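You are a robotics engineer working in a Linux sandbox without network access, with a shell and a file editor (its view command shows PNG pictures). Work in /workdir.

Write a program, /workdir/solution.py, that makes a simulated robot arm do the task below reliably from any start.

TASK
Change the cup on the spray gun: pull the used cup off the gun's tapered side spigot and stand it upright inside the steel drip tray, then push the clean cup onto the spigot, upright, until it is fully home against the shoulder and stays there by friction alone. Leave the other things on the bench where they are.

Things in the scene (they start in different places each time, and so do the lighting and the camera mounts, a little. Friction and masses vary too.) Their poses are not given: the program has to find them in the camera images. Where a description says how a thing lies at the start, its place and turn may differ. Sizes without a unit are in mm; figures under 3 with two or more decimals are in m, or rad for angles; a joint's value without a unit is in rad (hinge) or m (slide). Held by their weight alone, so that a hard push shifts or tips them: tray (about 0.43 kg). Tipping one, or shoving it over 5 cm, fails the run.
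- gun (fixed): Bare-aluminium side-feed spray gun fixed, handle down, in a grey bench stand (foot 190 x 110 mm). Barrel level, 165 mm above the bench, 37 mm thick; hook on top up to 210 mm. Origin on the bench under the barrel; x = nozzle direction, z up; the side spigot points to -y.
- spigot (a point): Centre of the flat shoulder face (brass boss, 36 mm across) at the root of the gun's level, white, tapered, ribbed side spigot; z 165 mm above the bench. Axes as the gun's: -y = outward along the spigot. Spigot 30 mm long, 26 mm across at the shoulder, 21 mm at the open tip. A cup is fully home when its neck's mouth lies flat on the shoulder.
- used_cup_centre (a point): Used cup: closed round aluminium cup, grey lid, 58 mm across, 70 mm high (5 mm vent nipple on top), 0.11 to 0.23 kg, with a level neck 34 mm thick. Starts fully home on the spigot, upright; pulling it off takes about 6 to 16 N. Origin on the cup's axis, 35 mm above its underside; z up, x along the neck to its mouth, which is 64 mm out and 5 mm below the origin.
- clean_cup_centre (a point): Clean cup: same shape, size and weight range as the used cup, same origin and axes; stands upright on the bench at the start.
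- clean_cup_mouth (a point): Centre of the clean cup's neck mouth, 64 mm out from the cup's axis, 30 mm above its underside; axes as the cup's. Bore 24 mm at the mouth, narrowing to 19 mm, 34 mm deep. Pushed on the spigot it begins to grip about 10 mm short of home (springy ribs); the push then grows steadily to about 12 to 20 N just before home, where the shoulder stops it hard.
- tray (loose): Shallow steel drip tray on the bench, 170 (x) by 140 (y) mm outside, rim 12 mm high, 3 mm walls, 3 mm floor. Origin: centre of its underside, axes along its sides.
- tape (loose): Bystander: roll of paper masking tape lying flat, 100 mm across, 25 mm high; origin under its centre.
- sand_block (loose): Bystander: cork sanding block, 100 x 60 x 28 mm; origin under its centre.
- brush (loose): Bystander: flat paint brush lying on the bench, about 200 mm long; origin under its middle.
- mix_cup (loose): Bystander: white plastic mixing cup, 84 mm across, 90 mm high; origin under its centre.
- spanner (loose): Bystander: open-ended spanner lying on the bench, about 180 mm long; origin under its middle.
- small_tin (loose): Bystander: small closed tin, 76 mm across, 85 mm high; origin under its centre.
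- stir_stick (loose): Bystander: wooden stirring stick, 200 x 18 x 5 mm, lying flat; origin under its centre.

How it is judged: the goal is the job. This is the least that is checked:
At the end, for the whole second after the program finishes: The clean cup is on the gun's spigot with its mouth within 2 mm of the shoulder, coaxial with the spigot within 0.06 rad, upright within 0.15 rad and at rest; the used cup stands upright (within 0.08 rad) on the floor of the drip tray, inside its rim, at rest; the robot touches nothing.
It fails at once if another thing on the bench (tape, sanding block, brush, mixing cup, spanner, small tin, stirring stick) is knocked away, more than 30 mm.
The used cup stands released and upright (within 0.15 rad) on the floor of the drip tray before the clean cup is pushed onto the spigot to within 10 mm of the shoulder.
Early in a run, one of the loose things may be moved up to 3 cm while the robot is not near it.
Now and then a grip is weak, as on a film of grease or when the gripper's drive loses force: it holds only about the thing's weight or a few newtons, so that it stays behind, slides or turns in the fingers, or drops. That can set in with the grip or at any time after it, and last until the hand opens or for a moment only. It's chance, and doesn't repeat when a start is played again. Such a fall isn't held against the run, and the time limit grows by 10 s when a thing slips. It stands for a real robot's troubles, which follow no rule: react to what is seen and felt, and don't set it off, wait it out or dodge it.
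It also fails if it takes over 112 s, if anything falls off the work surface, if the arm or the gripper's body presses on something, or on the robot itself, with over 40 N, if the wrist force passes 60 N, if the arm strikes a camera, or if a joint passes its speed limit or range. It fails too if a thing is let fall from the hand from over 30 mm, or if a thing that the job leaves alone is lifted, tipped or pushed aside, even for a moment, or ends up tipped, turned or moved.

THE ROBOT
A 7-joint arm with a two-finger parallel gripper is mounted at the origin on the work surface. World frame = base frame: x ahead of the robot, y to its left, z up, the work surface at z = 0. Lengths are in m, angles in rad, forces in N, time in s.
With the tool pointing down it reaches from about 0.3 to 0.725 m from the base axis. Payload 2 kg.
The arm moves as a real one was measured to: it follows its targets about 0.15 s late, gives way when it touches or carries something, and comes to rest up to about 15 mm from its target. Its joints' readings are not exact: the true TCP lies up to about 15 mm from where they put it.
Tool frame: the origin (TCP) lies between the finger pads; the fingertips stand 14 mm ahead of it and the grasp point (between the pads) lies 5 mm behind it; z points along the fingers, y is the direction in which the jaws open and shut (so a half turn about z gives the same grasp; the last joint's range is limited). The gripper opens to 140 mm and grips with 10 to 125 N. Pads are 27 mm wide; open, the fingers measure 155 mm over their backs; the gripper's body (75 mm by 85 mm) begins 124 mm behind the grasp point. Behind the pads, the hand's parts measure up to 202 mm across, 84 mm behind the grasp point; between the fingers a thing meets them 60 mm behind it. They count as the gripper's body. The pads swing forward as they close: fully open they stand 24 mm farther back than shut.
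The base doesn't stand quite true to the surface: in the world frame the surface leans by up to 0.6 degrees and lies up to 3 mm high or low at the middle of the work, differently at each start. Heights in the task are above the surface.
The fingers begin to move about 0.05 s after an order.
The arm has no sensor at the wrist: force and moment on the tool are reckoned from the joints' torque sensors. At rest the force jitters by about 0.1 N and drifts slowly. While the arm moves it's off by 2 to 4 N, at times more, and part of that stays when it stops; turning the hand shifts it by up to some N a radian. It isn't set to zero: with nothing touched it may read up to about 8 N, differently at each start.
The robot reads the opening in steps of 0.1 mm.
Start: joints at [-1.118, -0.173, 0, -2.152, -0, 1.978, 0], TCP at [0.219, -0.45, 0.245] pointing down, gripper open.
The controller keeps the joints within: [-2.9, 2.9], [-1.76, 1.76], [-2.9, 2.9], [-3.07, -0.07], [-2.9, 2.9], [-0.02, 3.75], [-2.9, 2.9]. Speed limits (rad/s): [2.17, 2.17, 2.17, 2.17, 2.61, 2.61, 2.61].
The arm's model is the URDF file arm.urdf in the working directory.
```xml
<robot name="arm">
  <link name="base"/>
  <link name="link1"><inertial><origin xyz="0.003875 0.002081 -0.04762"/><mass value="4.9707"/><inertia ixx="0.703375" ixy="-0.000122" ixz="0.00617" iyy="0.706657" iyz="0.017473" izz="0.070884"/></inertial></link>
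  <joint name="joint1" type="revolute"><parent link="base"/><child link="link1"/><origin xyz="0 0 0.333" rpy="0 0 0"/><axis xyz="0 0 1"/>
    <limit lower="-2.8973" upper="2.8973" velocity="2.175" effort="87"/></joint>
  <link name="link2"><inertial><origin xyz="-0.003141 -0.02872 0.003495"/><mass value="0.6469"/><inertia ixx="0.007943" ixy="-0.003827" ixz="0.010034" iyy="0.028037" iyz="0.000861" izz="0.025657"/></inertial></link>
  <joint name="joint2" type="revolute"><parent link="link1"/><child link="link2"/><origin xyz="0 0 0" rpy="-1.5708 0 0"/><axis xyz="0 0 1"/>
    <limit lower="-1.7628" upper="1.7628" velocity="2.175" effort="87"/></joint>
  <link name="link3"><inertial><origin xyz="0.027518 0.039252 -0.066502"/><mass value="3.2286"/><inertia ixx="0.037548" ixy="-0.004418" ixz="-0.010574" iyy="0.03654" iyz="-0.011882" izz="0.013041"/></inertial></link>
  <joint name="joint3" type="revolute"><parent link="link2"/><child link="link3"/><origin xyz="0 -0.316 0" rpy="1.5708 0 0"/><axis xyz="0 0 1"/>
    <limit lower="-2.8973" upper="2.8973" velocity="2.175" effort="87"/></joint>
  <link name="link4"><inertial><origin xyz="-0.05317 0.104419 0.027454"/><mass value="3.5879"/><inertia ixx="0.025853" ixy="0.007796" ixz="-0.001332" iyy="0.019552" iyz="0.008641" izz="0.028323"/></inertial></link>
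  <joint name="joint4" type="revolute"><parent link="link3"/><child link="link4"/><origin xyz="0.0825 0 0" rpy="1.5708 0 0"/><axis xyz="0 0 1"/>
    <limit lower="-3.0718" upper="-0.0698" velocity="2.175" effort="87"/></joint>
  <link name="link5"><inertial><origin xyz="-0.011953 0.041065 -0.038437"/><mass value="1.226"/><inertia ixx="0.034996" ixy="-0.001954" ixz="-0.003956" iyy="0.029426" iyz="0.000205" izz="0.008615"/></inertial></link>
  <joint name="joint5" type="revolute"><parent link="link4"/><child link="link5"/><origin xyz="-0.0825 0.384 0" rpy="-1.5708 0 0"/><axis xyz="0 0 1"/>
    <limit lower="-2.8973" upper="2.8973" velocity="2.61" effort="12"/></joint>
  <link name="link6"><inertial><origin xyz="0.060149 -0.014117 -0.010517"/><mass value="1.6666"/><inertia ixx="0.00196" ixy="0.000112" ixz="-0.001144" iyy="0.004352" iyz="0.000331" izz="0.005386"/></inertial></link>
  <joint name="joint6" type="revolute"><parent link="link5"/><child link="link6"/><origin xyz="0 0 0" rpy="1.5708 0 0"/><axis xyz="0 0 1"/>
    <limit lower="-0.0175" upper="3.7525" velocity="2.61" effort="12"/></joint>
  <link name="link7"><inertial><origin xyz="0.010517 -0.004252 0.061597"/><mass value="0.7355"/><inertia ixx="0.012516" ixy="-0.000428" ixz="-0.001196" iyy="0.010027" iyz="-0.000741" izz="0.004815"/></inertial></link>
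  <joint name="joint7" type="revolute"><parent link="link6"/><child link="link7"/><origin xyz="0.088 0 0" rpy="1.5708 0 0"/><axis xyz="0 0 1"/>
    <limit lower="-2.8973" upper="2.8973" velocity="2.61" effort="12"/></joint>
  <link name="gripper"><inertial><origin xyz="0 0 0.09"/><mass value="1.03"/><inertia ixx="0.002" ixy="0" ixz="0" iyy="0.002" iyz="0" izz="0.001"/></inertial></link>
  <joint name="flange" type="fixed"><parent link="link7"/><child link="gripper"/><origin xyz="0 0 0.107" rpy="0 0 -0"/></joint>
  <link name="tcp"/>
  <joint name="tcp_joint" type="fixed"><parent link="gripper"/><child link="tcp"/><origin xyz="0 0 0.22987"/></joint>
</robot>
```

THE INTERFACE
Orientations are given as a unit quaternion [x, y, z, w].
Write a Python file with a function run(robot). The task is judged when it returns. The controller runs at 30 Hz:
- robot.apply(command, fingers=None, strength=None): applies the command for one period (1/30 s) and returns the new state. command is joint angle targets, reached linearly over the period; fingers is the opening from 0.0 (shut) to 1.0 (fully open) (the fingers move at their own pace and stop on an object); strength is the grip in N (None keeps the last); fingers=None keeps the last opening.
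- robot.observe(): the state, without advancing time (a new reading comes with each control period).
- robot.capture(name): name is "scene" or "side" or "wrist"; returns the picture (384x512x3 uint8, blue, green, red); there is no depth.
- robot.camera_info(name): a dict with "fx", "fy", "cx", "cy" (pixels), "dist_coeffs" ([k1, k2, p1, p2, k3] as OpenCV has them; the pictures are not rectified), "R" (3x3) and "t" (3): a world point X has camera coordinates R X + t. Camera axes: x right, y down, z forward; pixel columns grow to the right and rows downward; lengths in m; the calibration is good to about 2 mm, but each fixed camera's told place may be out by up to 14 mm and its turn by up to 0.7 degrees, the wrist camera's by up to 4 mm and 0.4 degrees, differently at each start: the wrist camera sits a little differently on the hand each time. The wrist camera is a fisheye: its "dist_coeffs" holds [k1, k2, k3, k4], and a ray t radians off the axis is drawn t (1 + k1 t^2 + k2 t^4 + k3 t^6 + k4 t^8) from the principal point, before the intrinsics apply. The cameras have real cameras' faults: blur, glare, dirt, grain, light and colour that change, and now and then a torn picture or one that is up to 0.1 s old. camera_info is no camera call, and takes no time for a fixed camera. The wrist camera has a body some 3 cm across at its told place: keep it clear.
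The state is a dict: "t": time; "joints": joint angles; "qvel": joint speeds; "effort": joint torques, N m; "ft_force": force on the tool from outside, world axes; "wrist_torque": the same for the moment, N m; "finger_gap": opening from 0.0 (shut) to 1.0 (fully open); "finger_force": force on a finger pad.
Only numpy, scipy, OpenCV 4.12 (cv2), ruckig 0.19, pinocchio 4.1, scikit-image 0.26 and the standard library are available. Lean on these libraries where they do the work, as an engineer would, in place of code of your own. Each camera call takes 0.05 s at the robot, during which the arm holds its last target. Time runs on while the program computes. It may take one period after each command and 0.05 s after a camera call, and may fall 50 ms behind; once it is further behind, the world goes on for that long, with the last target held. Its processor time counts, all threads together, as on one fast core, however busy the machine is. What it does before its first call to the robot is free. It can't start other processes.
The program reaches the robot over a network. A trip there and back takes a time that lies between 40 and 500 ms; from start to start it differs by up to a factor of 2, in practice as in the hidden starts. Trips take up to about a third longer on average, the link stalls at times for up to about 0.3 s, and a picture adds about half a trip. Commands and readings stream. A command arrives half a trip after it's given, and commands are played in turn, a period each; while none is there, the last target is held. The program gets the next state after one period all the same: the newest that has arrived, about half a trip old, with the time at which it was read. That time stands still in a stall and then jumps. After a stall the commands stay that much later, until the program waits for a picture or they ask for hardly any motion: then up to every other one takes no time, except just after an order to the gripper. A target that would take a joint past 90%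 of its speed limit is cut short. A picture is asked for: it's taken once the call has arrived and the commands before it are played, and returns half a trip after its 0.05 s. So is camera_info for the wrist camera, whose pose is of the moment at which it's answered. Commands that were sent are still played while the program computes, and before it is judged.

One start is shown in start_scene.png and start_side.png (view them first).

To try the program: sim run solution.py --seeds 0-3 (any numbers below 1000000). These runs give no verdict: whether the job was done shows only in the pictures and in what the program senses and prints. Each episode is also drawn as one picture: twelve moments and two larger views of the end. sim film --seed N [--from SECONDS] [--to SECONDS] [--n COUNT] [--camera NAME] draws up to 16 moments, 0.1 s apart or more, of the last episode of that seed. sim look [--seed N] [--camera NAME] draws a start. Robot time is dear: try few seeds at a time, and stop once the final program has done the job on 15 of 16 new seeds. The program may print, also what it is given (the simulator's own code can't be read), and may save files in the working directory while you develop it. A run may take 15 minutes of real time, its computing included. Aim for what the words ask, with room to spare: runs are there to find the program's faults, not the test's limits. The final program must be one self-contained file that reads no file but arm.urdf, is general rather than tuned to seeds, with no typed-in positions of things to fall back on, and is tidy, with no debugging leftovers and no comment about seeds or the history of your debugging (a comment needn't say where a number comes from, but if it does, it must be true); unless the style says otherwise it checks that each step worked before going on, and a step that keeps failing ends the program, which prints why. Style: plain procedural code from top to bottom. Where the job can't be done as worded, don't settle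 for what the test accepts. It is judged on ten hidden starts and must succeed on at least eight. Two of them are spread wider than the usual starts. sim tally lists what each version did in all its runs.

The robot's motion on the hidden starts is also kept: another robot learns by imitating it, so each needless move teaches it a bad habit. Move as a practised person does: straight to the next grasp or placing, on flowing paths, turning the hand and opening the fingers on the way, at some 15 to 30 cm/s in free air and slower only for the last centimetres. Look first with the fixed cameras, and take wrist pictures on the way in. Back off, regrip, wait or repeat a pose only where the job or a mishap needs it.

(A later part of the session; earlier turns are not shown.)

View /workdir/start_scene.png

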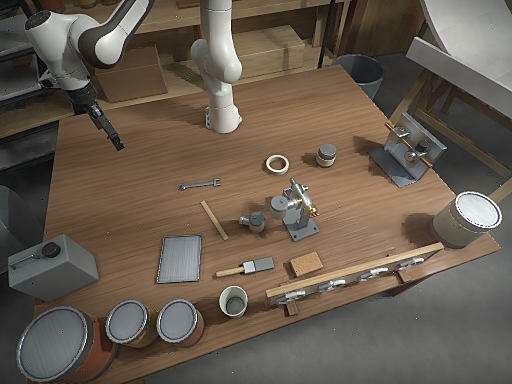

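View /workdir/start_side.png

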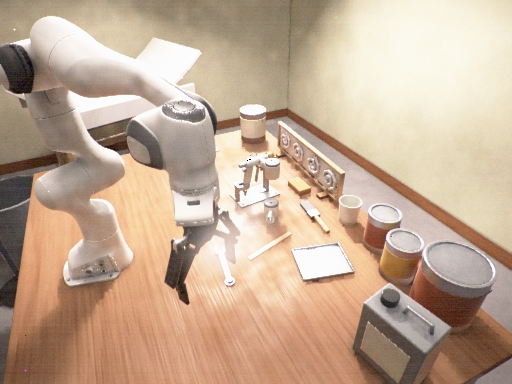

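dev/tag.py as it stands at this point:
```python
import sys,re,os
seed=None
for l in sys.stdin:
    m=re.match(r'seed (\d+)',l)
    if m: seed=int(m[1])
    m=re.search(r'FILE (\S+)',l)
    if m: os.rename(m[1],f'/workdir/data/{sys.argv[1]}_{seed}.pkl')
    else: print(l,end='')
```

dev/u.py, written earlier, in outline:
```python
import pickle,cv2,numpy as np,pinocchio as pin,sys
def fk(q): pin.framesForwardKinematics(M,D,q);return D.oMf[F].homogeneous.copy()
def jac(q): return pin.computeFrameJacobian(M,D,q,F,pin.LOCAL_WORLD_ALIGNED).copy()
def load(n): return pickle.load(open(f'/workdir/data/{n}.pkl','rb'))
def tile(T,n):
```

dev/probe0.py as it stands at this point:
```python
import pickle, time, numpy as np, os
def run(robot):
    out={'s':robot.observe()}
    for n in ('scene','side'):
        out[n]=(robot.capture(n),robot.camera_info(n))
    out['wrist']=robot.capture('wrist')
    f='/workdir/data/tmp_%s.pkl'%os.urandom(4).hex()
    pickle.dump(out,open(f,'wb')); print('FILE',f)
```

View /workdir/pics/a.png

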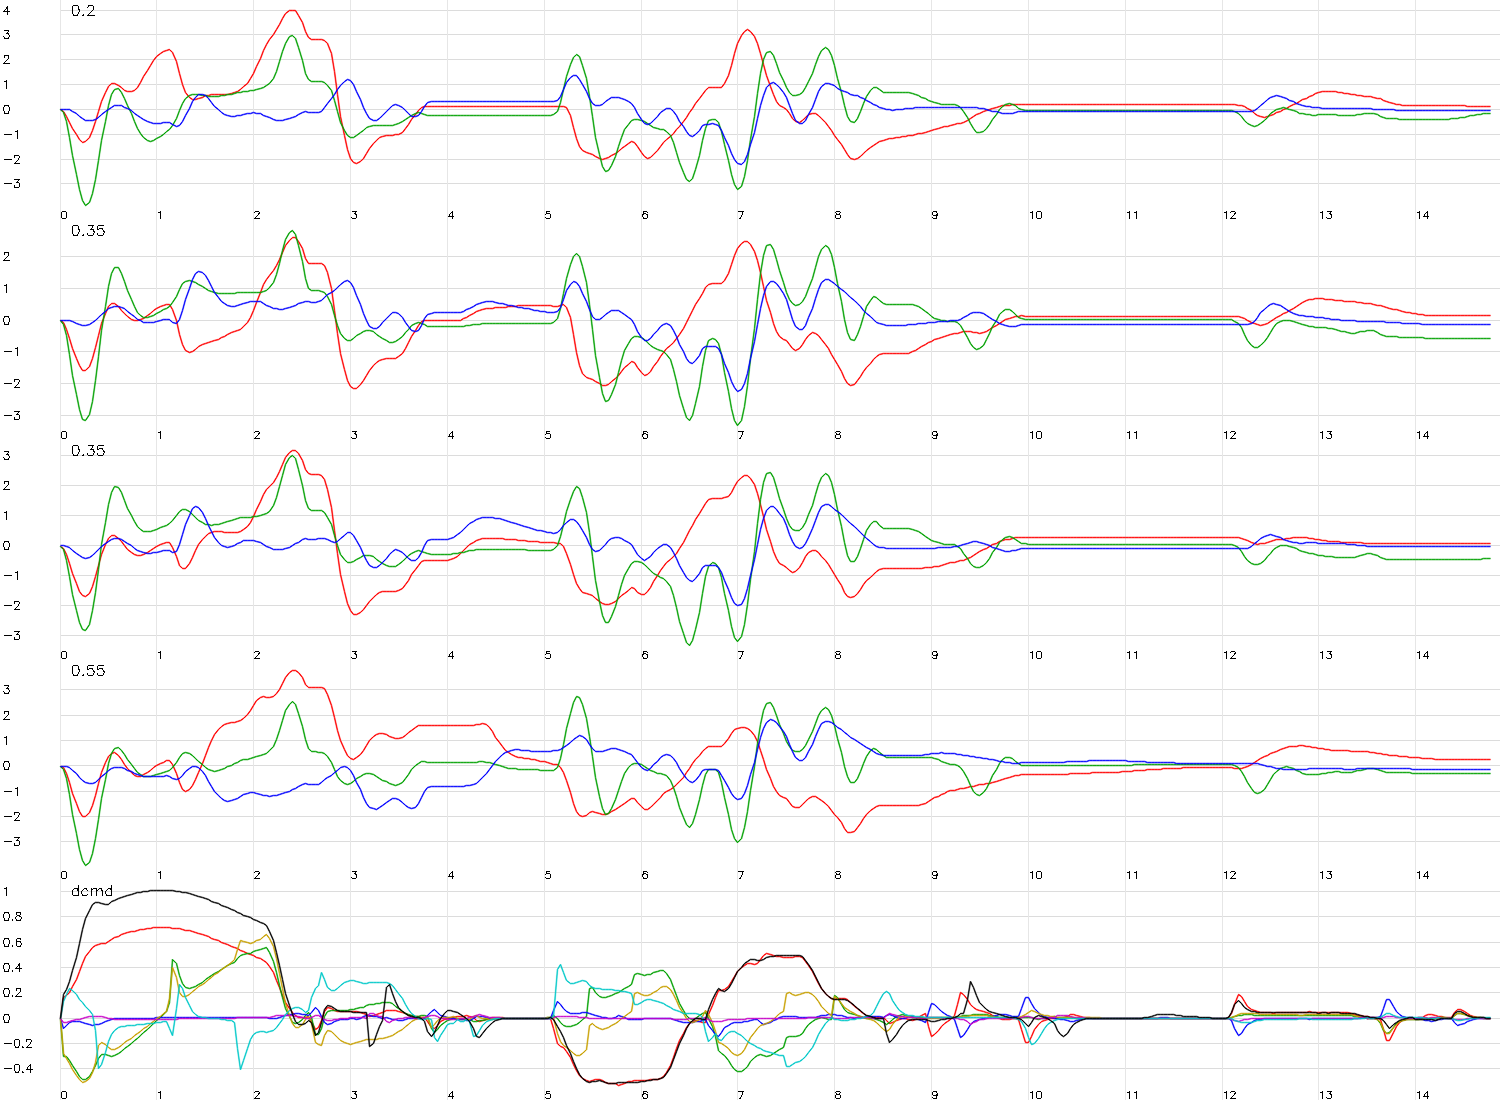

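```bash
cd /workdir; cat > dev/p3.py <<'E'
GRIP_FORCE=80
def look(arm):
    for _ in range(4): drive(arm,arm.target,touching=True)
    picture=arm.robot.capture('wrist');arm.state=arm.robot.observe();arm.hand=hand_pose(arm.state['joints'])
    arm.sent.extend([arm.sent[-1]]*40)
    return make_view(picture,arm.lens,arm.hand@arm.mount)
def fingers(arm):
    h=arm.state['finger_gap']*70
    return [transform(arm.hand,box((-14,14),(s*h,s*(h+25)),(-11,70))) for s in(-1,1)]
def close(arm):
    arm.opening=0
    hold_until(arm,lambda:arm.state['finger_force']>30,1,True)
    print('gap',arm.state['finger_gap']*140,arm.state['finger_force'],arm.state['t'])
def run(robot):
    np.set_printoptions(precision=4,suppress=True)
    arm=connect(robot);print('delay',arm.delay)
    c=robot.camera_info('scene');v=make_view(robot.capture('scene'),c,camera_pose(c))
    seat,_=search_bench(v,GUN_PATTERN,.165);tray,_=search_bench(v,TRAY_PATTERN,0,np.pi)
    clean,_=search_bench(v,CUP_PATTERN,.03,not_near=[seat[:3,3]+[0,0,.038]])
    H=hand_coords
    arm.opening=.095
    move(arm,(H(seat@pose(-.025,0,.085)),.3))
    v=look(arm);seat,s=search_near(v,GUN_PATTERN,seat,.05,.3);seat,m=fit(v,CUP_SHAPE+GUN_SHAPE,seat,[.02,.02,.01,.015,.015,.2],cover=fingers(arm));print('seat',s,m,coords(seat))
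    arm.opening=.08
    move(arm,(H(seat@pose(0,0,.055)),.12),(H(seat),.1))
    close(arm)
    v=look(arm);arm.target=H(arm.hand);arm.sent.extend([solve_joints(arm.hand,arm.sent[-1])]*40)
    gun,m=fit(v,CUP_SHAPE+GUN_SHAPE,seat,[.02,.02,.01,.015,.015,.2],cover=fingers(arm));print('gun',m,coords(gun))
    seat,m=fit(v,CUP_SHAPE,gun,[.01,.01,.01,.003,.003,.2],cover=fingers(arm));held=relative(arm.hand,seat);print('held',m,coords(held))
    home=arm.hand.copy();depth=lambda:relative(home,arm.hand)[0,3]
    f=0
    while f<30 and depth()>-.002:
        f+=DT*(20 if f<6 else 8);drive(arm,arm.target,-f*seat[:3,0],True)
    print('pull',f,arm.state['t'])
    arm.weight=1.7
    cy=H(clean)[3];place=coords(tray);place[3]=(cy+arm.target[3])/2;place=pose(*place)@pose(-.015,0,.033)
    over=H(place@pose(0,0,.11))
    for i,t in enumerate(plan(arm.target,[(H(home@pose(-.075)),.15),(over,.28)])):
        drive(arm,t,-f*max(0,1-i/12)*seat[:3,0],i<25)
    v=look(arm);tr,s=search_near(v,TRAY_PATTERN,tray,.06,.3);tr,m=fit(v,TRAY_SHAPE,tr,[.02,.02,.01,.01,.01,.2],cover=fingers(arm)+[transform(arm.hand@held,p) for p,_ in CUP_SHAPE]);print('tray',s,m,coords(tr))
    cup,m=fit(v,CUP_SHAPE,arm.hand@held,[.01,.01,.01,.003,.003,.2],cover=fingers(arm));print('held',m,coords(relative(arm.hand,cup)))
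    place=pose(*tr[:3,3],over[3])@pose(-.015,0,.033-held[2,3])
    move(arm,(H(place@pose(0,0,.012)),.18),(H(place@pose(0,0,-.004)),.04),touching=True)
    arm.opening=.08;arm.weight=0
    hold_until(arm,lambda:arm.state['finger_gap']>.5,1,True)
    move(arm,(H(place@pose(0,0,.1)),.2),(H(clean@pose(-.025,0,.095)),.28))
    v=look(arm);cl,s=search_near(v,CUP_PATTERN,clean,.06,np.pi);cl,m=fit(v,CUP_SHAPE,cl,[.02,.02,.01,.01,.01,.2],cover=fingers(arm));print('clean',s,m,coords(cl))
    g=pose(*coords(cl)[:4])@pose(*-held[:3,3])
    move(arm,(H(g@pose(0,0,.06)),.12),(H(g),.1))
    close(arm);arm.weight=1.7
    v=look(arm);cup,m=fit(v,CUP_SHAPE,cl,[.01,.01,.01,.003,.003,.2],prior=arm.hand@held,cover=fingers(arm));h2=relative(arm.hand,cup);print('held2',m,coords(h2))
    move(arm,(H(g@pose(0,0,.11)),.2),(H(home@pose(-.075)),.28),(H(home@pose(-.044)),.1))
    v=look(arm);cup,m=fit(v,CUP_SHAPE,arm.hand@h2,[.01,.01,.01,.003,.003,.2],prior=arm.hand@held,cover=fingers(arm));h2=relative(arm.hand,cup);print('held2',m,coords(h2))
    g2,m=fit(v,GUN_SHAPE,gun,[.02,.02,.01,.015,.015,.2],cover=[transform(cup,p) for p,_ in CUP_SHAPE]);print('gun2',m,coords(relative(gun,g2)))
    at=lambda x:H(seat@pose(x)@np.linalg.inv(h2))
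    mouth=lambda:relative(seat,arm.hand@h2@pose(.064))[:3,3]-[.064,0,0]
    move(arm,(at(-.034),.03));hold_until(arm,lambda:np.hypot(*mouth()[1:])<.0005,2);print('pre',mouth(),arm.state['t'])
    move(arm,(at(-.010),.03),touching=True);hold_until(arm,lambda:mouth()[0]>-.02,.3,True);print('in',mouth(),arm.state['t'])
    if mouth()[0]<-.02: look(arm);return
    for i in range(50): drive(arm,at(-.01*max(0,1-i/25)),seat[:3,0]*min(28,i*.8),True)
    print('home',mouth(),arm.state['t'])
    for i in range(12): drive(arm,arm.target,seat[:3,0]*28*(1-(i+1)/12),True)
    v=look(arm);print('rest',mouth())
    cup,m=fit(v,CUP_SHAPE,arm.hand@h2,[.01,.01,.01,.003,.003,.2],cover=fingers(arm));print('final',m,coords(relative(seat,cup)))
    arm.opening=.09;arm.weight=0
    hold_until(arm,lambda:arm.state['finger_gap']>.5,1,True)
    move(arm,(H(seat@pose(-.025,0,.085)),.15));look(arm)
E
cat > dev/logged.py <<'E'
import pickle,os,traceback,numpy as np
class P:
    def __init__(s,r): s.r=r;s.log=[];s.pics=[];s.info={};s.tg=None;s.fits=[]
    def observe(s): return s.r.observe()
    def apply(s,c,*a,**k):
        o=s.r.apply(c,*a,**k);s.log.append((np.array(c),o,s.tg));return o
    def camera_info(s,n):
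        s.info[n]=s.r.camera_info(n);return s.info[n]
    def capture(s,n):
        im=s.r.capture(n);s.pics.append((n,im,s.r.observe(),len(s.log)));return im
def run(robot):
    G={'__name__':'sol'};exec(compile(open('/workdir/solution.py').read(),'solution.py','exec'),G)
    p=P(robot);d=G['drive'];f=G['fit']
    def drive(arm,t,push=(0,0,0),*a,**k):
        p.tg=(np.array(t),np.array(push),arm.up.copy(),arm.down.copy(),arm.trim.copy());return d(arm,t,push,*a,**k)
    def fit(v,sh,*a,**k):
        r=f(v,sh,*a,**k);p.fits.append((len(p.pics)-1,len(sh),v.camera,r));return r
    G['drive']=drive;G['fit']=fit
    try: G['run'](p)
    except Exception: print(traceback.format_exc())
    finally:
        fn='/workdir/data/tmp_%s.pkl'%os.urandom(4).hex()
        pickle.dump(dict(log=p.log,pics=p.pics,info=p.info,fits=p.fits),open(fn,'wb')); print('FILE',fn)
E
cat dev/p[123].py > solution.py; sim run dev/logged.py --seeds 10-11 | python3 dev/tag.py a
```

```text
seed 10: ran (31.33 s, 0.58 s of it while the program computed)
  peaks (forces smoothed over 0.04 s; joint_speed as a share of its limit): {'wrist_N': 24.34, 'joint_speed': 0.6}
  printed:
    delay 3
    seat 0.7169166 0.6643499591169255 [0.5564 0.1097 0.1649 1.3253 0.0213 0.0165]
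    gap 56.349999999999994 79.88584348931909 6.0583
    gun 0.6129685916919959 [0.5557 0.1108 0.1646 1.3226 0.0175 0.0139]
    held 0.7160068846815836 [ 0.0017  0.0044  0.002  -0.0287 -0.0018  0.004 ]
    pull 12.400000000000013 7.9417
    tray 0.7175431 1.0 [ 0.4319 -0.3445  0.0046  0.2391  0.0027 -0.004 ]
    held 0.8482293423271501 [ 0.0038  0.0041  0.0044 -0.0382 -0.0009  0.004 ]
    clean 0.86608565 0.9516908212560387 [ 0.6229 -0.1138  0.035  -2.1411 -0.0018  0.0004]
    gap 56.12 80.11964493489359 18.1417
    held2 0.8524305555555556 [ 0.0006  0.004   0.0008 -0.0032 -0.0021  0.0038]
    held2 0.8090277777777778 [ 0.0012  0.0046  0.0012 -0.0182 -0.0019  0.0038]
    gun2 0.5879556259904913 [ 0.0017 -0.0002 -0.0011  0.0067  0.0097  0.0032]
    pre [-0.0337  0.0003  0.0003] 23.7917
    in [-0.0137 -0.0009  0.0024] 25.075
    home [ 0.0047 -0.0007  0.0045] 26.7583
    rest [ 0.0028 -0.001   0.0036]
    final 0.7476066144473456 [ 0.0008 -0.0015  0.0003  0.0232 -0.0039 -0.0058]
seed 11: ran (29.02 s, 0.5 s of it while the program computed)
  peaks (forces smoothed over 0.04 s; joint_speed as a share of its limit): {'wrist_N': 25.3, 'joint_speed': 0.59}
  printed:
    delay 3
    seat 0.63027257 0.6856888096299599 [ 0.6162  0.0147  0.1625  1.2376  0.0377 -0.0043]
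    gap 56.23499999999999 79.78706555441022 5.65
    gun 0.6277116864940517 [ 0.6158  0.0156  0.1616  1.2417  0.0247 -0.0053]
    held 0.7490706319702602 [ 0.0015  0.0001  0.0011  0.0086 -0.009  -0.0009]
    pull 10.000000000000005 7.1
    tray 0.71567494 1.0 [ 0.4908 -0.4633  0.0031 -0.0096  0.0028 -0.004 ]
    held 0.7405004633920297 [ 0.003   0.0001  0.0028 -0.0026 -0.0088 -0.0008]
    clean 0.82619274 0.8855359001040582 [ 0.5845 -0.1413  0.0297  3.0187  0.0035  0.0007]
    gap 56.349999999999994 79.98884935484966 16.8583
    held2 0.8424467099165894 [ 0.0011 -0.0003  0.0031 -0.0018 -0.008  -0.0007]
    held2 0.8507462686567164 [ 0.0013  0.0004  0.0032 -0.0116 -0.0086 -0.0006]
    gun2 0.5778013807753585 [ 0.0004  0.0003 -0.     -0.0038  0.0057  0.0028]
    pre [-0.0349  0.0002 -0.0003] 21.725
    in [-0.0133 -0.0004  0.0016] 23.0667
    home [ 0.0033 -0.0003  0.0029] 24.7167
    rest [ 0.0013 -0.0007  0.0023]
    final 0.6921641791044776 [ 0.0006 -0.0007  0.0012  0.0032 -0.0013 -0.0031]
seed 10 drawn, picture: /workdir/pics/film_29_10.png
seed 11 drawn, picture: /workdir/pics/film_29_11.png
2 run
```

```bash
cd /workdir; cat > dev/show.py <<'E'
from u import *
import solution as S
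def curves(n,fn,t0=0,t1=999):
    L=[l for l in load(n)['log'] if t0<=l[1]['t']<=t1];t=np.array([s['t'] for c,s,g in L])
    P=np.array([S.hand_coords(S.hand_pose(s['joints'])) for c,s,g in L]);G=np.array([g[0] for c,s,g in L])
    f=load(n)['fits'];seat=[x for x in f if x[1]>5][0][3][0];loc=lambda P:S.transform(np.linalg.inv(seat),P[:,:3])*1e3
    plot(t,[('pos',P[:,:3]),('seat x meas/ref',np.clip(np.c_[loc(P)[:,0],loc(G)[:,0]],-80,20)),('seat y z meas/ref',np.clip(np.c_[loc(P)[:,1:],loc(G)[:,1:]],-10,10)),('err',np.clip((P-G)[:,:3]*1e3,-5,5)),('tilt',np.clip(P[:,3:]-G[:,3:],-.15,.15)),('F',[seat[:3,:3].T@s['ft_force'] for c,s,g in L]),('gap/force',[(s['finger_gap']*140,s['finger_force']) for c,s,g in L])],fn,W=1700,H=190)
    print(n,'up',L[-1][2][2],'down',L[-1][2][3],'trim',L[-1][2][4])
def pics(n,k=3):
    o=load(n);return [cv2.resize(im[70:270,160:330],None,fx=k,fy=k,interpolation=cv2.INTER_CUBIC) for c,im,s,i in o['pics'] if c=='wrist']
if __name__=='__main__':
    curves(sys.argv[1],'pics/b.png',*map(float,sys.argv[2:]));cv2.imwrite('pics/a.png',tile(pics(sys.argv[1]),4))
E
python3 dev/show.py a_11;python3 dev/show.py a_10
```

View /workdir/pics/a.png

View /workdir/pics/b.png

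```text
a_11 up [1.1358 0.5321 0.5431 1.1047 0.955  0.8747 0.33  ] down [-0.8651 -3.0702 -0.5884 -0.8367 -0.7821 -0.7371 -0.3743] trim [-0.4031 -0.0205 -0.2968  0.5532 -0.2589  0.0393 -0.0093]
a_10 up [0.9076 0.6094 0.4059 1.0226 0.8355 0.8314 0.358 ] down [-1.1114 -2.2636 -0.6521 -0.8843 -0.7997 -0.6884 -0.377 ] trim [-0.4948 -0.8737 -0.3934  0.8203 -0.1867 -0.0652  0.0401]
```

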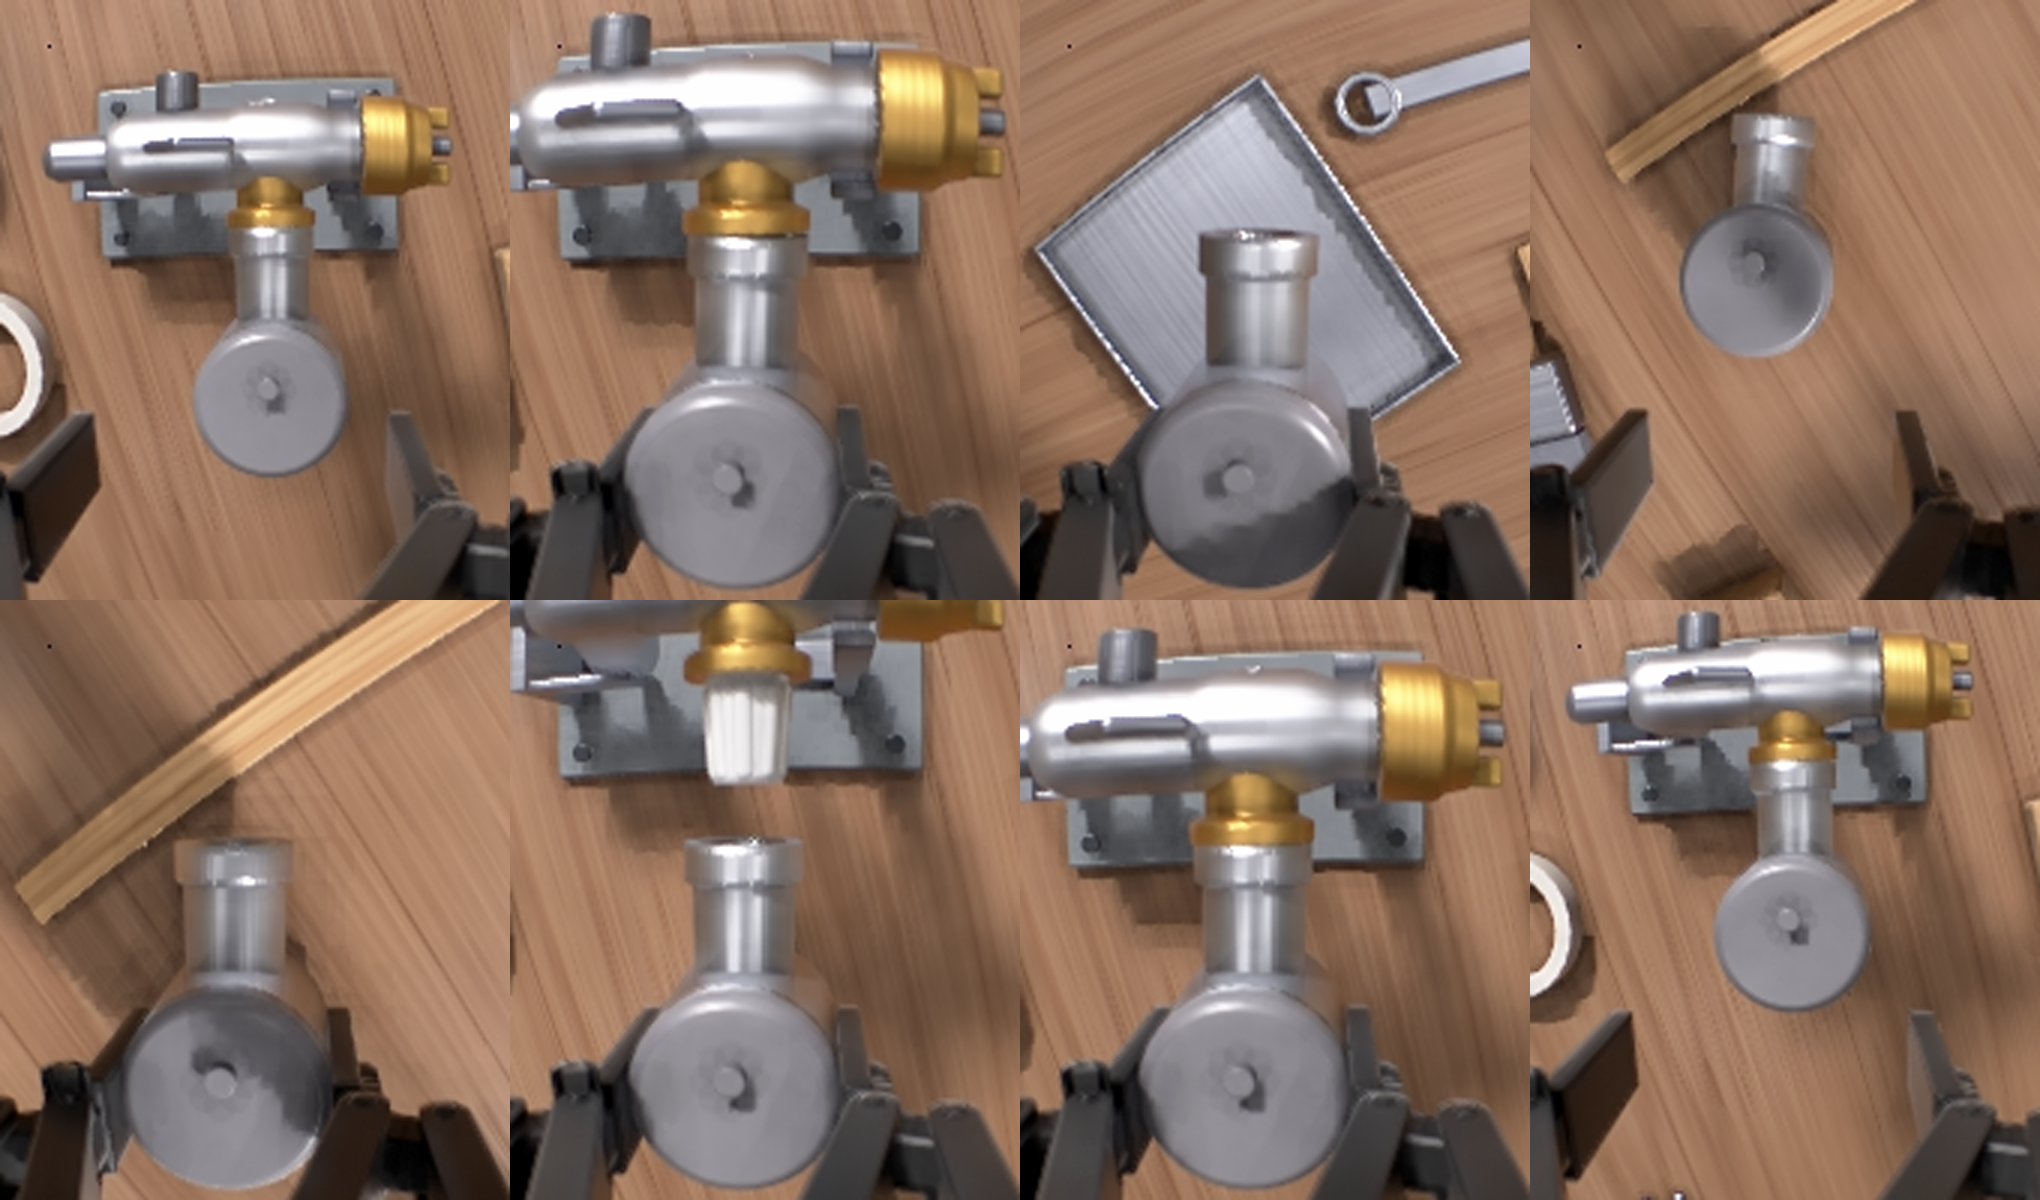

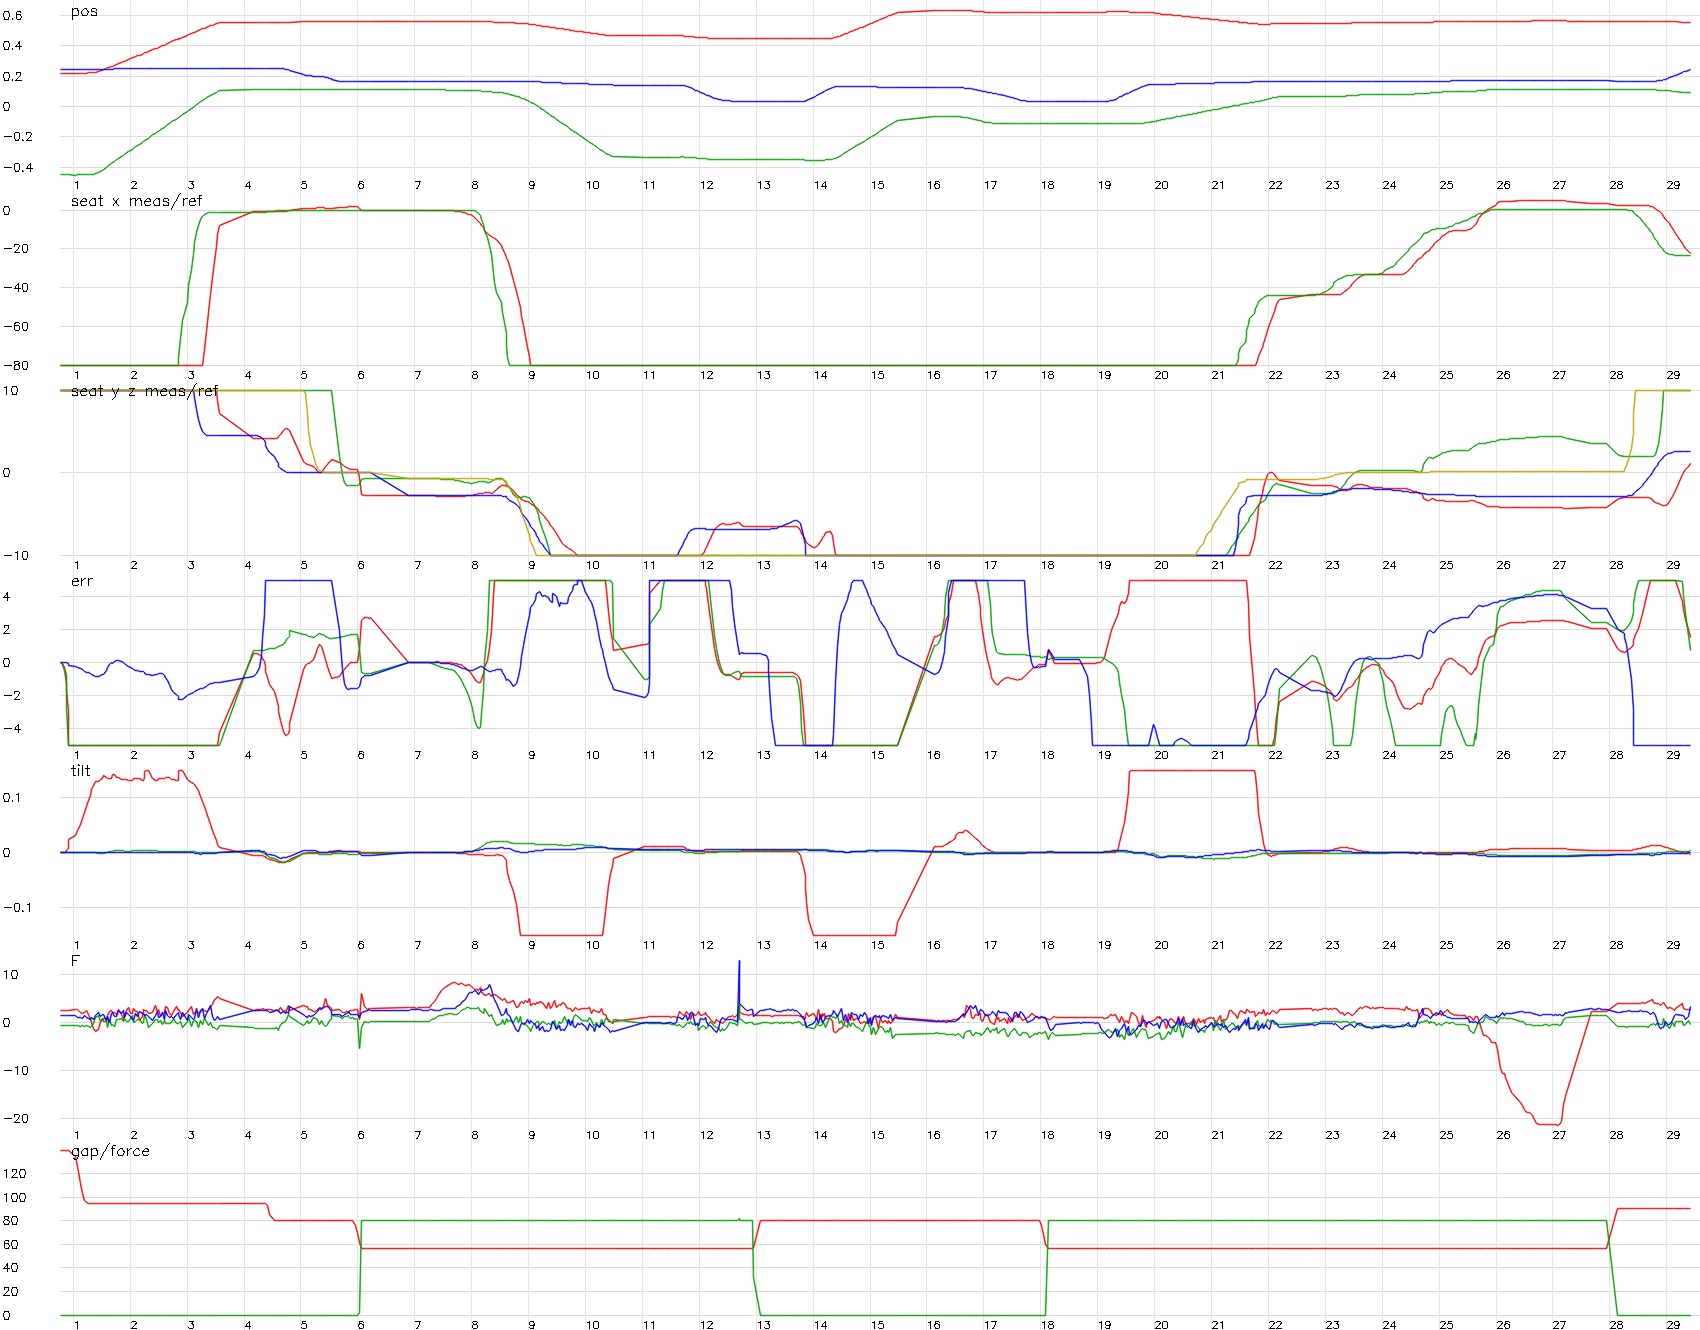

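```bash
cd /workdir; sed -i "s/^    seat,_=search_bench(v,GUN/    arm.delay=round((robot.observe()['t']-.05)\/2\/DT)+1;print('delay',arm.delay)\n&/; s/min(28,i\*.8)/min(33,i*1.)/; s/\*28\*/*33*/" dev/p3.py; cat dev/p[123].py > solution.py; sim run dev/logged.py --seeds 1,2,4,5,6,7,8,9 | python3 dev/tag.py a
```

```text
seed 1: ran (33.3 s, 0.5 s of it while the program computed)
  peaks (forces smoothed over 0.04 s; joint_speed as a share of its limit): {'wrist_N': 30.05, 'joint_speed': 0.56}
  printed:
    delay 5
    delay 12
    seat 0.6717243 0.7262729124236253 [0.651  0.2456 0.1683 1.8873 0.0381 0.0173]
    gap 56.00499999999999 79.96638544966117 7.1083
    gun 0.614608695652174 [0.6505 0.246  0.1667 1.879  0.0271 0.0177]
    held 0.7810858143607706 [ 0.0032  0.0045 -0.0019 -0.0437 -0.0091  0.0106]
    pull 10.266666666666673 8.7667
    tray 0.7639653 0.9545454545454546 [ 0.605  -0.1116 -0.0011  0.2394  0.0006 -0.0015]
    held 0.8058169375534645 [ 0.0045  0.0045 -0.     -0.0495 -0.009   0.0105]
    clean 0.8520193 0.8734177215189873 [ 0.437  -0.3284  0.0369  2.4925  0.0002  0.0016]
    gap 55.775000000000006 79.95178591489093 18.475
    held2 0.8263888888888888 [ 0.0038  0.0043 -0.0047 -0.0147 -0.0092  0.0106]
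    held2 0.8598949211908932 [ 0.0041  0.0046 -0.0046 -0.0237 -0.0085  0.0105]
    gun2 0.6332254584681768 [-0.0002 -0.0003 -0.0007  0.0039 -0.0017  0.0032]
    pre [-0.0342 -0.0002 -0.0004] 25.3833
    in [-0.0178  0.0001  0.0011] 26.6917
    home [0.0044 0.     0.0029] 28.35
    rest [ 0.0014 -0.0002  0.0024]
    final 0.704861111111111 [ 0.0006 -0.0009  0.0014  0.0159 -0.0008 -0.0058]
seed 2: ran (34.24 s, 0.53 s of it while the program computed)
  peaks (forces smoothed over 0.04 s; joint_speed as a share of its limit): {'wrist_N': 28.8, 'joint_speed': 0.6}
  printed:
    delay 5
    delay 10
    seat 0.7095467 0.6156034132466477 [0.5405 0.2154 0.1644 1.2798 0.0106 0.0018]
    gap 56.349999999999994 79.68053841381334 6.5333
    gun 0.5761658031088084 [0.5395 0.2177 0.1653 1.2829 0.0115 0.0007]
    held 0.7718978102189781 [ 0.0021  0.0009  0.0029  0.0067  0.0063 -0.0018]
    pull 12.400000000000013 8.4417
    tray 0.66534823 0.9848484848484849 [ 0.5897 -0.009   0.0036  0.1343  0.0002 -0.0001]
    held 0.8353156450137237 [ 0.0036  0.0005  0.0044 -0.001   0.0064 -0.0021]
    clean 0.83083713 0.9217221135029354 [ 0.4135 -0.2252  0.0307 -1.4925 -0.001  -0.0001]
    gap 56.23499999999999 79.95626304647885 18.875
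    held2 0.8175182481751825 [-0.0002  0.0006  0.0029  0.0157  0.0064 -0.0018]
    held2 0.8503649635036497 [ 0.0009  0.0008  0.004   0.0213  0.0065 -0.0019]
    gun2 0.5301906779661016 [ 0.0006  0.0004  0.0002 -0.0029  0.0079  0.0015]
    pre [-0.0338  0.0005 -0.0002] 26.25
    in [-0.0174  0.0001  0.0013] 27.575
    home [ 0.004 -0.     0.004] 29.225
    rest [ 0.0019 -0.0003  0.0029]
    final 0.7412199630314232 [ 0.0001 -0.0004 -0.      0.009  -0.0033 -0.0041]
seed 4: ran (32.41 s, 0.48 s of it while the program computed)
  peaks (forces smoothed over 0.04 s; joint_speed as a share of its limit): {'wrist_N': 29.17, 'joint_speed': 0.41}
  printed:
    delay 6
    delay 11
    seat 0.7015406 0.4857142857142857 [0.5468 0.2068 0.1576 1.2763 0.0284 0.0032]
    gap 56.69499999999999 79.79876232566312 6.9917
    gun 0.6320054017555705 [0.5466 0.2083 0.1647 1.2767 0.0267 0.0077]
    held 0.7385031559963932 [ 0.0021  0.0017  0.0087 -0.0104  0.0014  0.0074]
    pull 12.400000000000013 8.925
    tray 0.67946845 0.9852941176470589 [0.5626 0.0761 0.0032 2.9615 0.0012 0.0027]
    held 0.7359154929577465 [ 0.0045  0.0015  0.0116 -0.0279  0.002   0.0074]
    clean 0.87824804 0.8019704433497538 [ 0.6418 -0.1897  0.0327  1.3091 -0.0007  0.0011]
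    gap 56.69499999999999 79.99451557639986 17.9167
    held2 0.8467087466185753 [ 0.0036  0.0021  0.0082 -0.0032  0.0019  0.0074]
    held2 0.8302055406613047 [0.0037 0.0022 0.0083 0.0009 0.0016 0.0073]
    gun2 0.5782383419689119 [ 0.0014  0.0006 -0.0007  0.0004  0.0087 -0.0005]
    pre [-0.0345  0.0004 -0.0002] 24.4083
    in [-0.0165 -0.0001  0.0005] 25.7
    home [ 0.0052 -0.0001  0.003 ] 27.3583
    rest [ 0.0031 -0.0005  0.002 ]
    final 0.7169811320754716 [ 0.0003  0.0007 -0.0021 -0.0166 -0.0049 -0.0035]
seed 5: ran (31.97 s, 0.47 s of it while the program computed)
  peaks (forces smoothed over 0.04 s; joint_speed as a share of its limit): {'wrist_N': 29.74, 'joint_speed': 0.6}
  printed:
    delay 3
    delay 10
    seat 0.69206274 0.6872852233676976 [0.6435 0.1886 0.1682 1.4139 0.0282 0.0051]
    gap 56.12 79.8550744674867 6.3083
    gun 0.6190812720848058 [0.6428 0.1882 0.1643 1.4158 0.0134 0.0041]
    held 0.7687203791469194 [ 0.0009  0.0011 -0.0023 -0.0211 -0.0114  0.0013]
    pull 11.333333333333343 7.8917
    tray 0.6684019 0.9692307692307692 [ 0.6057 -0.3835 -0.0061  2.9172 -0.0002 -0.0002]
    held 0.8503274087932647 [ 0.0028 -0.0001  0.0018 -0.0041 -0.0102  0.0011]
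    clean 0.83173573 0.9507389162561576 [ 0.5103 -0.0072  0.0301 -1.6404 -0.0057 -0.0012]
    gap 56.12 79.94808342771648 18.375
    held2 0.7961075069508804 [-0.0017  0.0008 -0.0028  0.0042 -0.0123  0.001 ]
    held2 0.8213283442469597 [-0.0014  0.0011 -0.0028  0.0115 -0.0117  0.001 ]
    gun2 0.5968699406368052 [ 0.0014 -0.     -0.0008  0.0046  0.0087  0.0014]
    pre [-0.0337  0.0002 -0.0004] 24.675
    in [-0.0137 -0.0001  0.0014] 25.9583
    home [0.0041 0.0004 0.0033] 27.6333
    rest [ 0.0014 -0.0002  0.0024]
    final 0.7255083179297598 [ 0.0007 -0.0004  0.001   0.0019 -0.0029 -0.004 ]
seed 6: ran (28.0 s, 0.47 s of it while the program computed)
  peaks (forces smoothed over 0.04 s; joint_speed as a share of its limit): {'wrist_N': 29.47, 'joint_speed': 0.6}
  printed:
    delay 3
    delay 8
    seat 0.7274983 0.635483870967742 [0.5111 0.1036 0.1663 1.4767 0.015  0.0076]
    gap 56.57999999999999 61.00535501958802 5.7833
    gun 0.6148483792262114 [0.5113 0.1061 0.1689 1.4811 0.0176 0.0155]
    held 0.6765799256505576 [ 0.003   0.0008  0.0043 -0.0069  0.0054  0.0101]
    pull 10.000000000000005 7.275
    tray 0.69731456 0.9836065573770492 [ 0.6407 -0.3008  0.0096 -0.0047  0.0003 -0.0015]
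    held 0.8163452708907254 [ 0.0029  0.0011  0.0041 -0.0159  0.0054  0.01  ]
    clean 0.788426 0.9218274111675127 [ 0.548  -0.0355  0.0391  2.1053 -0.001  -0.0002]
    gap 56.57999999999999 57.264827261678874 16.6
    held2 0.8261665141811528 [ 0.0056  0.0007  0.0038 -0.0021  0.0057  0.01  ]
    held2 0.637546468401487 [ 0.0057  0.001   0.0035 -0.0131  0.0049  0.0097]
    gun2 0.6475495307612096 [ 0.0002 -0.0005  0.003  -0.0022  0.0062  0.0054]
    pre [-0.034   0.0003 -0.0003] 20.6583
    in [-0.0172 -0.0006  0.0015] 21.95
    home [ 0.004  -0.0005  0.0036] 23.6167
    rest [ 0.002  -0.0007  0.0029]
    final 0.8316183348924228 [ 0.0009 -0.0008  0.0008  0.0083 -0.0053 -0.0042]
seed 7: ran (28.85 s, 0.49 s of it while the program computed)
  peaks (forces smoothed over 0.04 s; joint_speed as a share of its limit): {'wrist_N': 29.18, 'joint_speed': 0.44}
  printed:
    delay 3
    delay 9
    seat 0.7345921 0.6237343053867962 [0.5121 0.1363 0.1666 1.3807 0.0126 0.0028]
    gap 56.23499999999999 79.73467430099845 6.0
    gun 0.6135416666666667 [ 0.5108  0.1388  0.1682  1.3754  0.0156 -0.0015]
    held 0.8570151921358355 [ 0.003   0.0027  0.0028 -0.0101  0.0059 -0.001 ]
    pull 10.53333333333334 7.5583
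    tray 0.7348711 1.0 [ 0.4917 -0.2616  0.0043  2.9155  0.0001  0.0012]
    held 0.8467087466185753 [ 0.0025  0.003   0.0019 -0.0299  0.0057 -0.0011]
    clean 0.8945794 0.836901121304791 [ 0.6246 -0.1154  0.0355  1.942  -0.0025 -0.0004]
    gap 56.23499999999999 79.9460643902421 16.8667
    held2 0.8557347670250897 [ 0.0041  0.0026  0.0028  0.0011  0.0056 -0.0009]
    held2 0.8490230905861457 [ 0.0039  0.0029  0.002   0.0037  0.0055 -0.0009]
    gun2 0.5921817221341785 [-0.0003 -0.0007  0.001   0.0042  0.0004  0.0076]
    pre [-0.0339  0.0004  0.0001] 21.425
    in [-0.0158 -0.0001  0.0007] 22.725
    home [ 0.0033 -0.0005  0.0025] 24.3917
    rest [ 0.0014 -0.0007  0.0016]
    final 0.8591549295774648 [ 0.0009 -0.0008  0.0005  0.0077 -0.004  -0.0038]
seed 8: ran (31.79 s, 0.48 s of it while the program computed)
  peaks (forces smoothed over 0.04 s; joint_speed as a share of its limit): {'wrist_N': 29.75, 'joint_speed': 0.62}
  printed:
    delay 5
    delay 9
    seat 0.7228228 0.6567495559502665 [0.6156 0.2092 0.1616 1.7679 0.0295 0.0035]
    gap 56.349999999999994 80.08181266486645 6.6083
    gun 0.5756849315068494 [0.6153 0.2115 0.1659 1.759  0.0251 0.0063]
    held 0.823943661971831 [ 0.0039  0.0034  0.0048 -0.0356 -0.0018  0.0111]
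    pull 10.53333333333334 8.1333
    tray 0.7355359 0.9848484848484849 [ 0.4706 -0.1239  0.0066  3.0309 -0.0006  0.0001]
    held 0.8405668733392383 [ 0.0055  0.0028  0.0064 -0.0396 -0.001   0.0111]
    clean 0.89448243 0.9603174603174603 [ 0.5468 -0.3799  0.037  -2.0988 -0.0029  0.0002]
    gap 56.12 80.19210161321098 17.75
    held2 0.8010849909584087 [ 0.0023  0.0024  0.0024  0.016  -0.002   0.011 ]
    held2 0.7623239436619719 [ 0.0035  0.0035  0.0033 -0.0012 -0.0018  0.0108]
    gun2 0.5461215932914046 [-0.0002 -0.0014  0.0002  0.0071 -0.0006  0.0087]
    pre [-0.0338  0.0003 -0.0004] 24.3833
    in [-0.0129 -0.0006  0.0014] 25.6833
    home [ 0.0052 -0.0002  0.0033] 27.35
    rest [ 0.0023 -0.0005  0.0026]
    final 0.7587131367292226 [ 0.0004 -0.0012 -0.0002  0.0285 -0.0034 -0.0048]
seed 9: ran (27.09 s, 0.54 s of it while the program computed)
  peaks (forces smoothed over 0.04 s; joint_speed as a share of its limit): {'wrist_N': 48.15, 'joint_speed': 0.55}
  printed:
    delay 3
    delay 9
    seat 0.696009 0.6996766370250607 [0.5872 0.2144 0.1678 1.7565 0.0359 0.0159]
    gap 56.12 79.61969821699086 6.1833
    gun 0.6039395005276118 [0.5872 0.2139 0.1644 1.7629 0.0237 0.0142]
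    held 0.7497683039851715 [ 0.0002  0.0003 -0.002   0.0063 -0.0078 -0.0005]
    pull 8.933333333333335 7.4917
    tray 0.78289247 0.881578947368421 [ 0.6132 -0.0334 -0.002   0.2446  0.001   0.0004]
    held 0.15654205607476637 [ 0.0029 -0.0007  0.0006 -0.0071 -0.0078 -0.0004]
    clean 0.82186556 0.8846153846153847 [ 0.4621 -0.2303  0.0332 -0.3076 -0.0005 -0.0014]
    gap 56.57999999999999 54.586176155407884 16.0917
    held2 0.8104265402843602 [-0.      0.0004 -0.0023 -0.1277 -0.0082  0.0003]
    held2 0.7129186602870814 [ 0.0004 -0.0005 -0.0033 -0.1089 -0.0076  0.0004]
    gun2 0.4792605951307484 [ 0.0013  0.0001  0.002  -0.0022  0.0029  0.0069]
    pre [-0.0892 -0.0042 -0.0037] 23.2167
    in [-0.0885 -0.0048 -0.0045] 25.125
seed 1 drawn, picture: /workdir/pics/film_37_1.png
seed 2 drawn, picture: /workdir/pics/film_37_2.png
seed 4 drawn, picture: /workdir/pics/film_37_4.png
seed 5 drawn, picture: /workdir/pics/film_37_5.png
seed 6 drawn, picture: /workdir/pics/film_37_6.png
seed 7 drawn, picture: /workdir/pics/film_37_7.png
seed 8 drawn, picture: /workdir/pics/film_37_8.png
seed 9 drawn, picture: /workdir/pics/film_37_9.png
8 run
```

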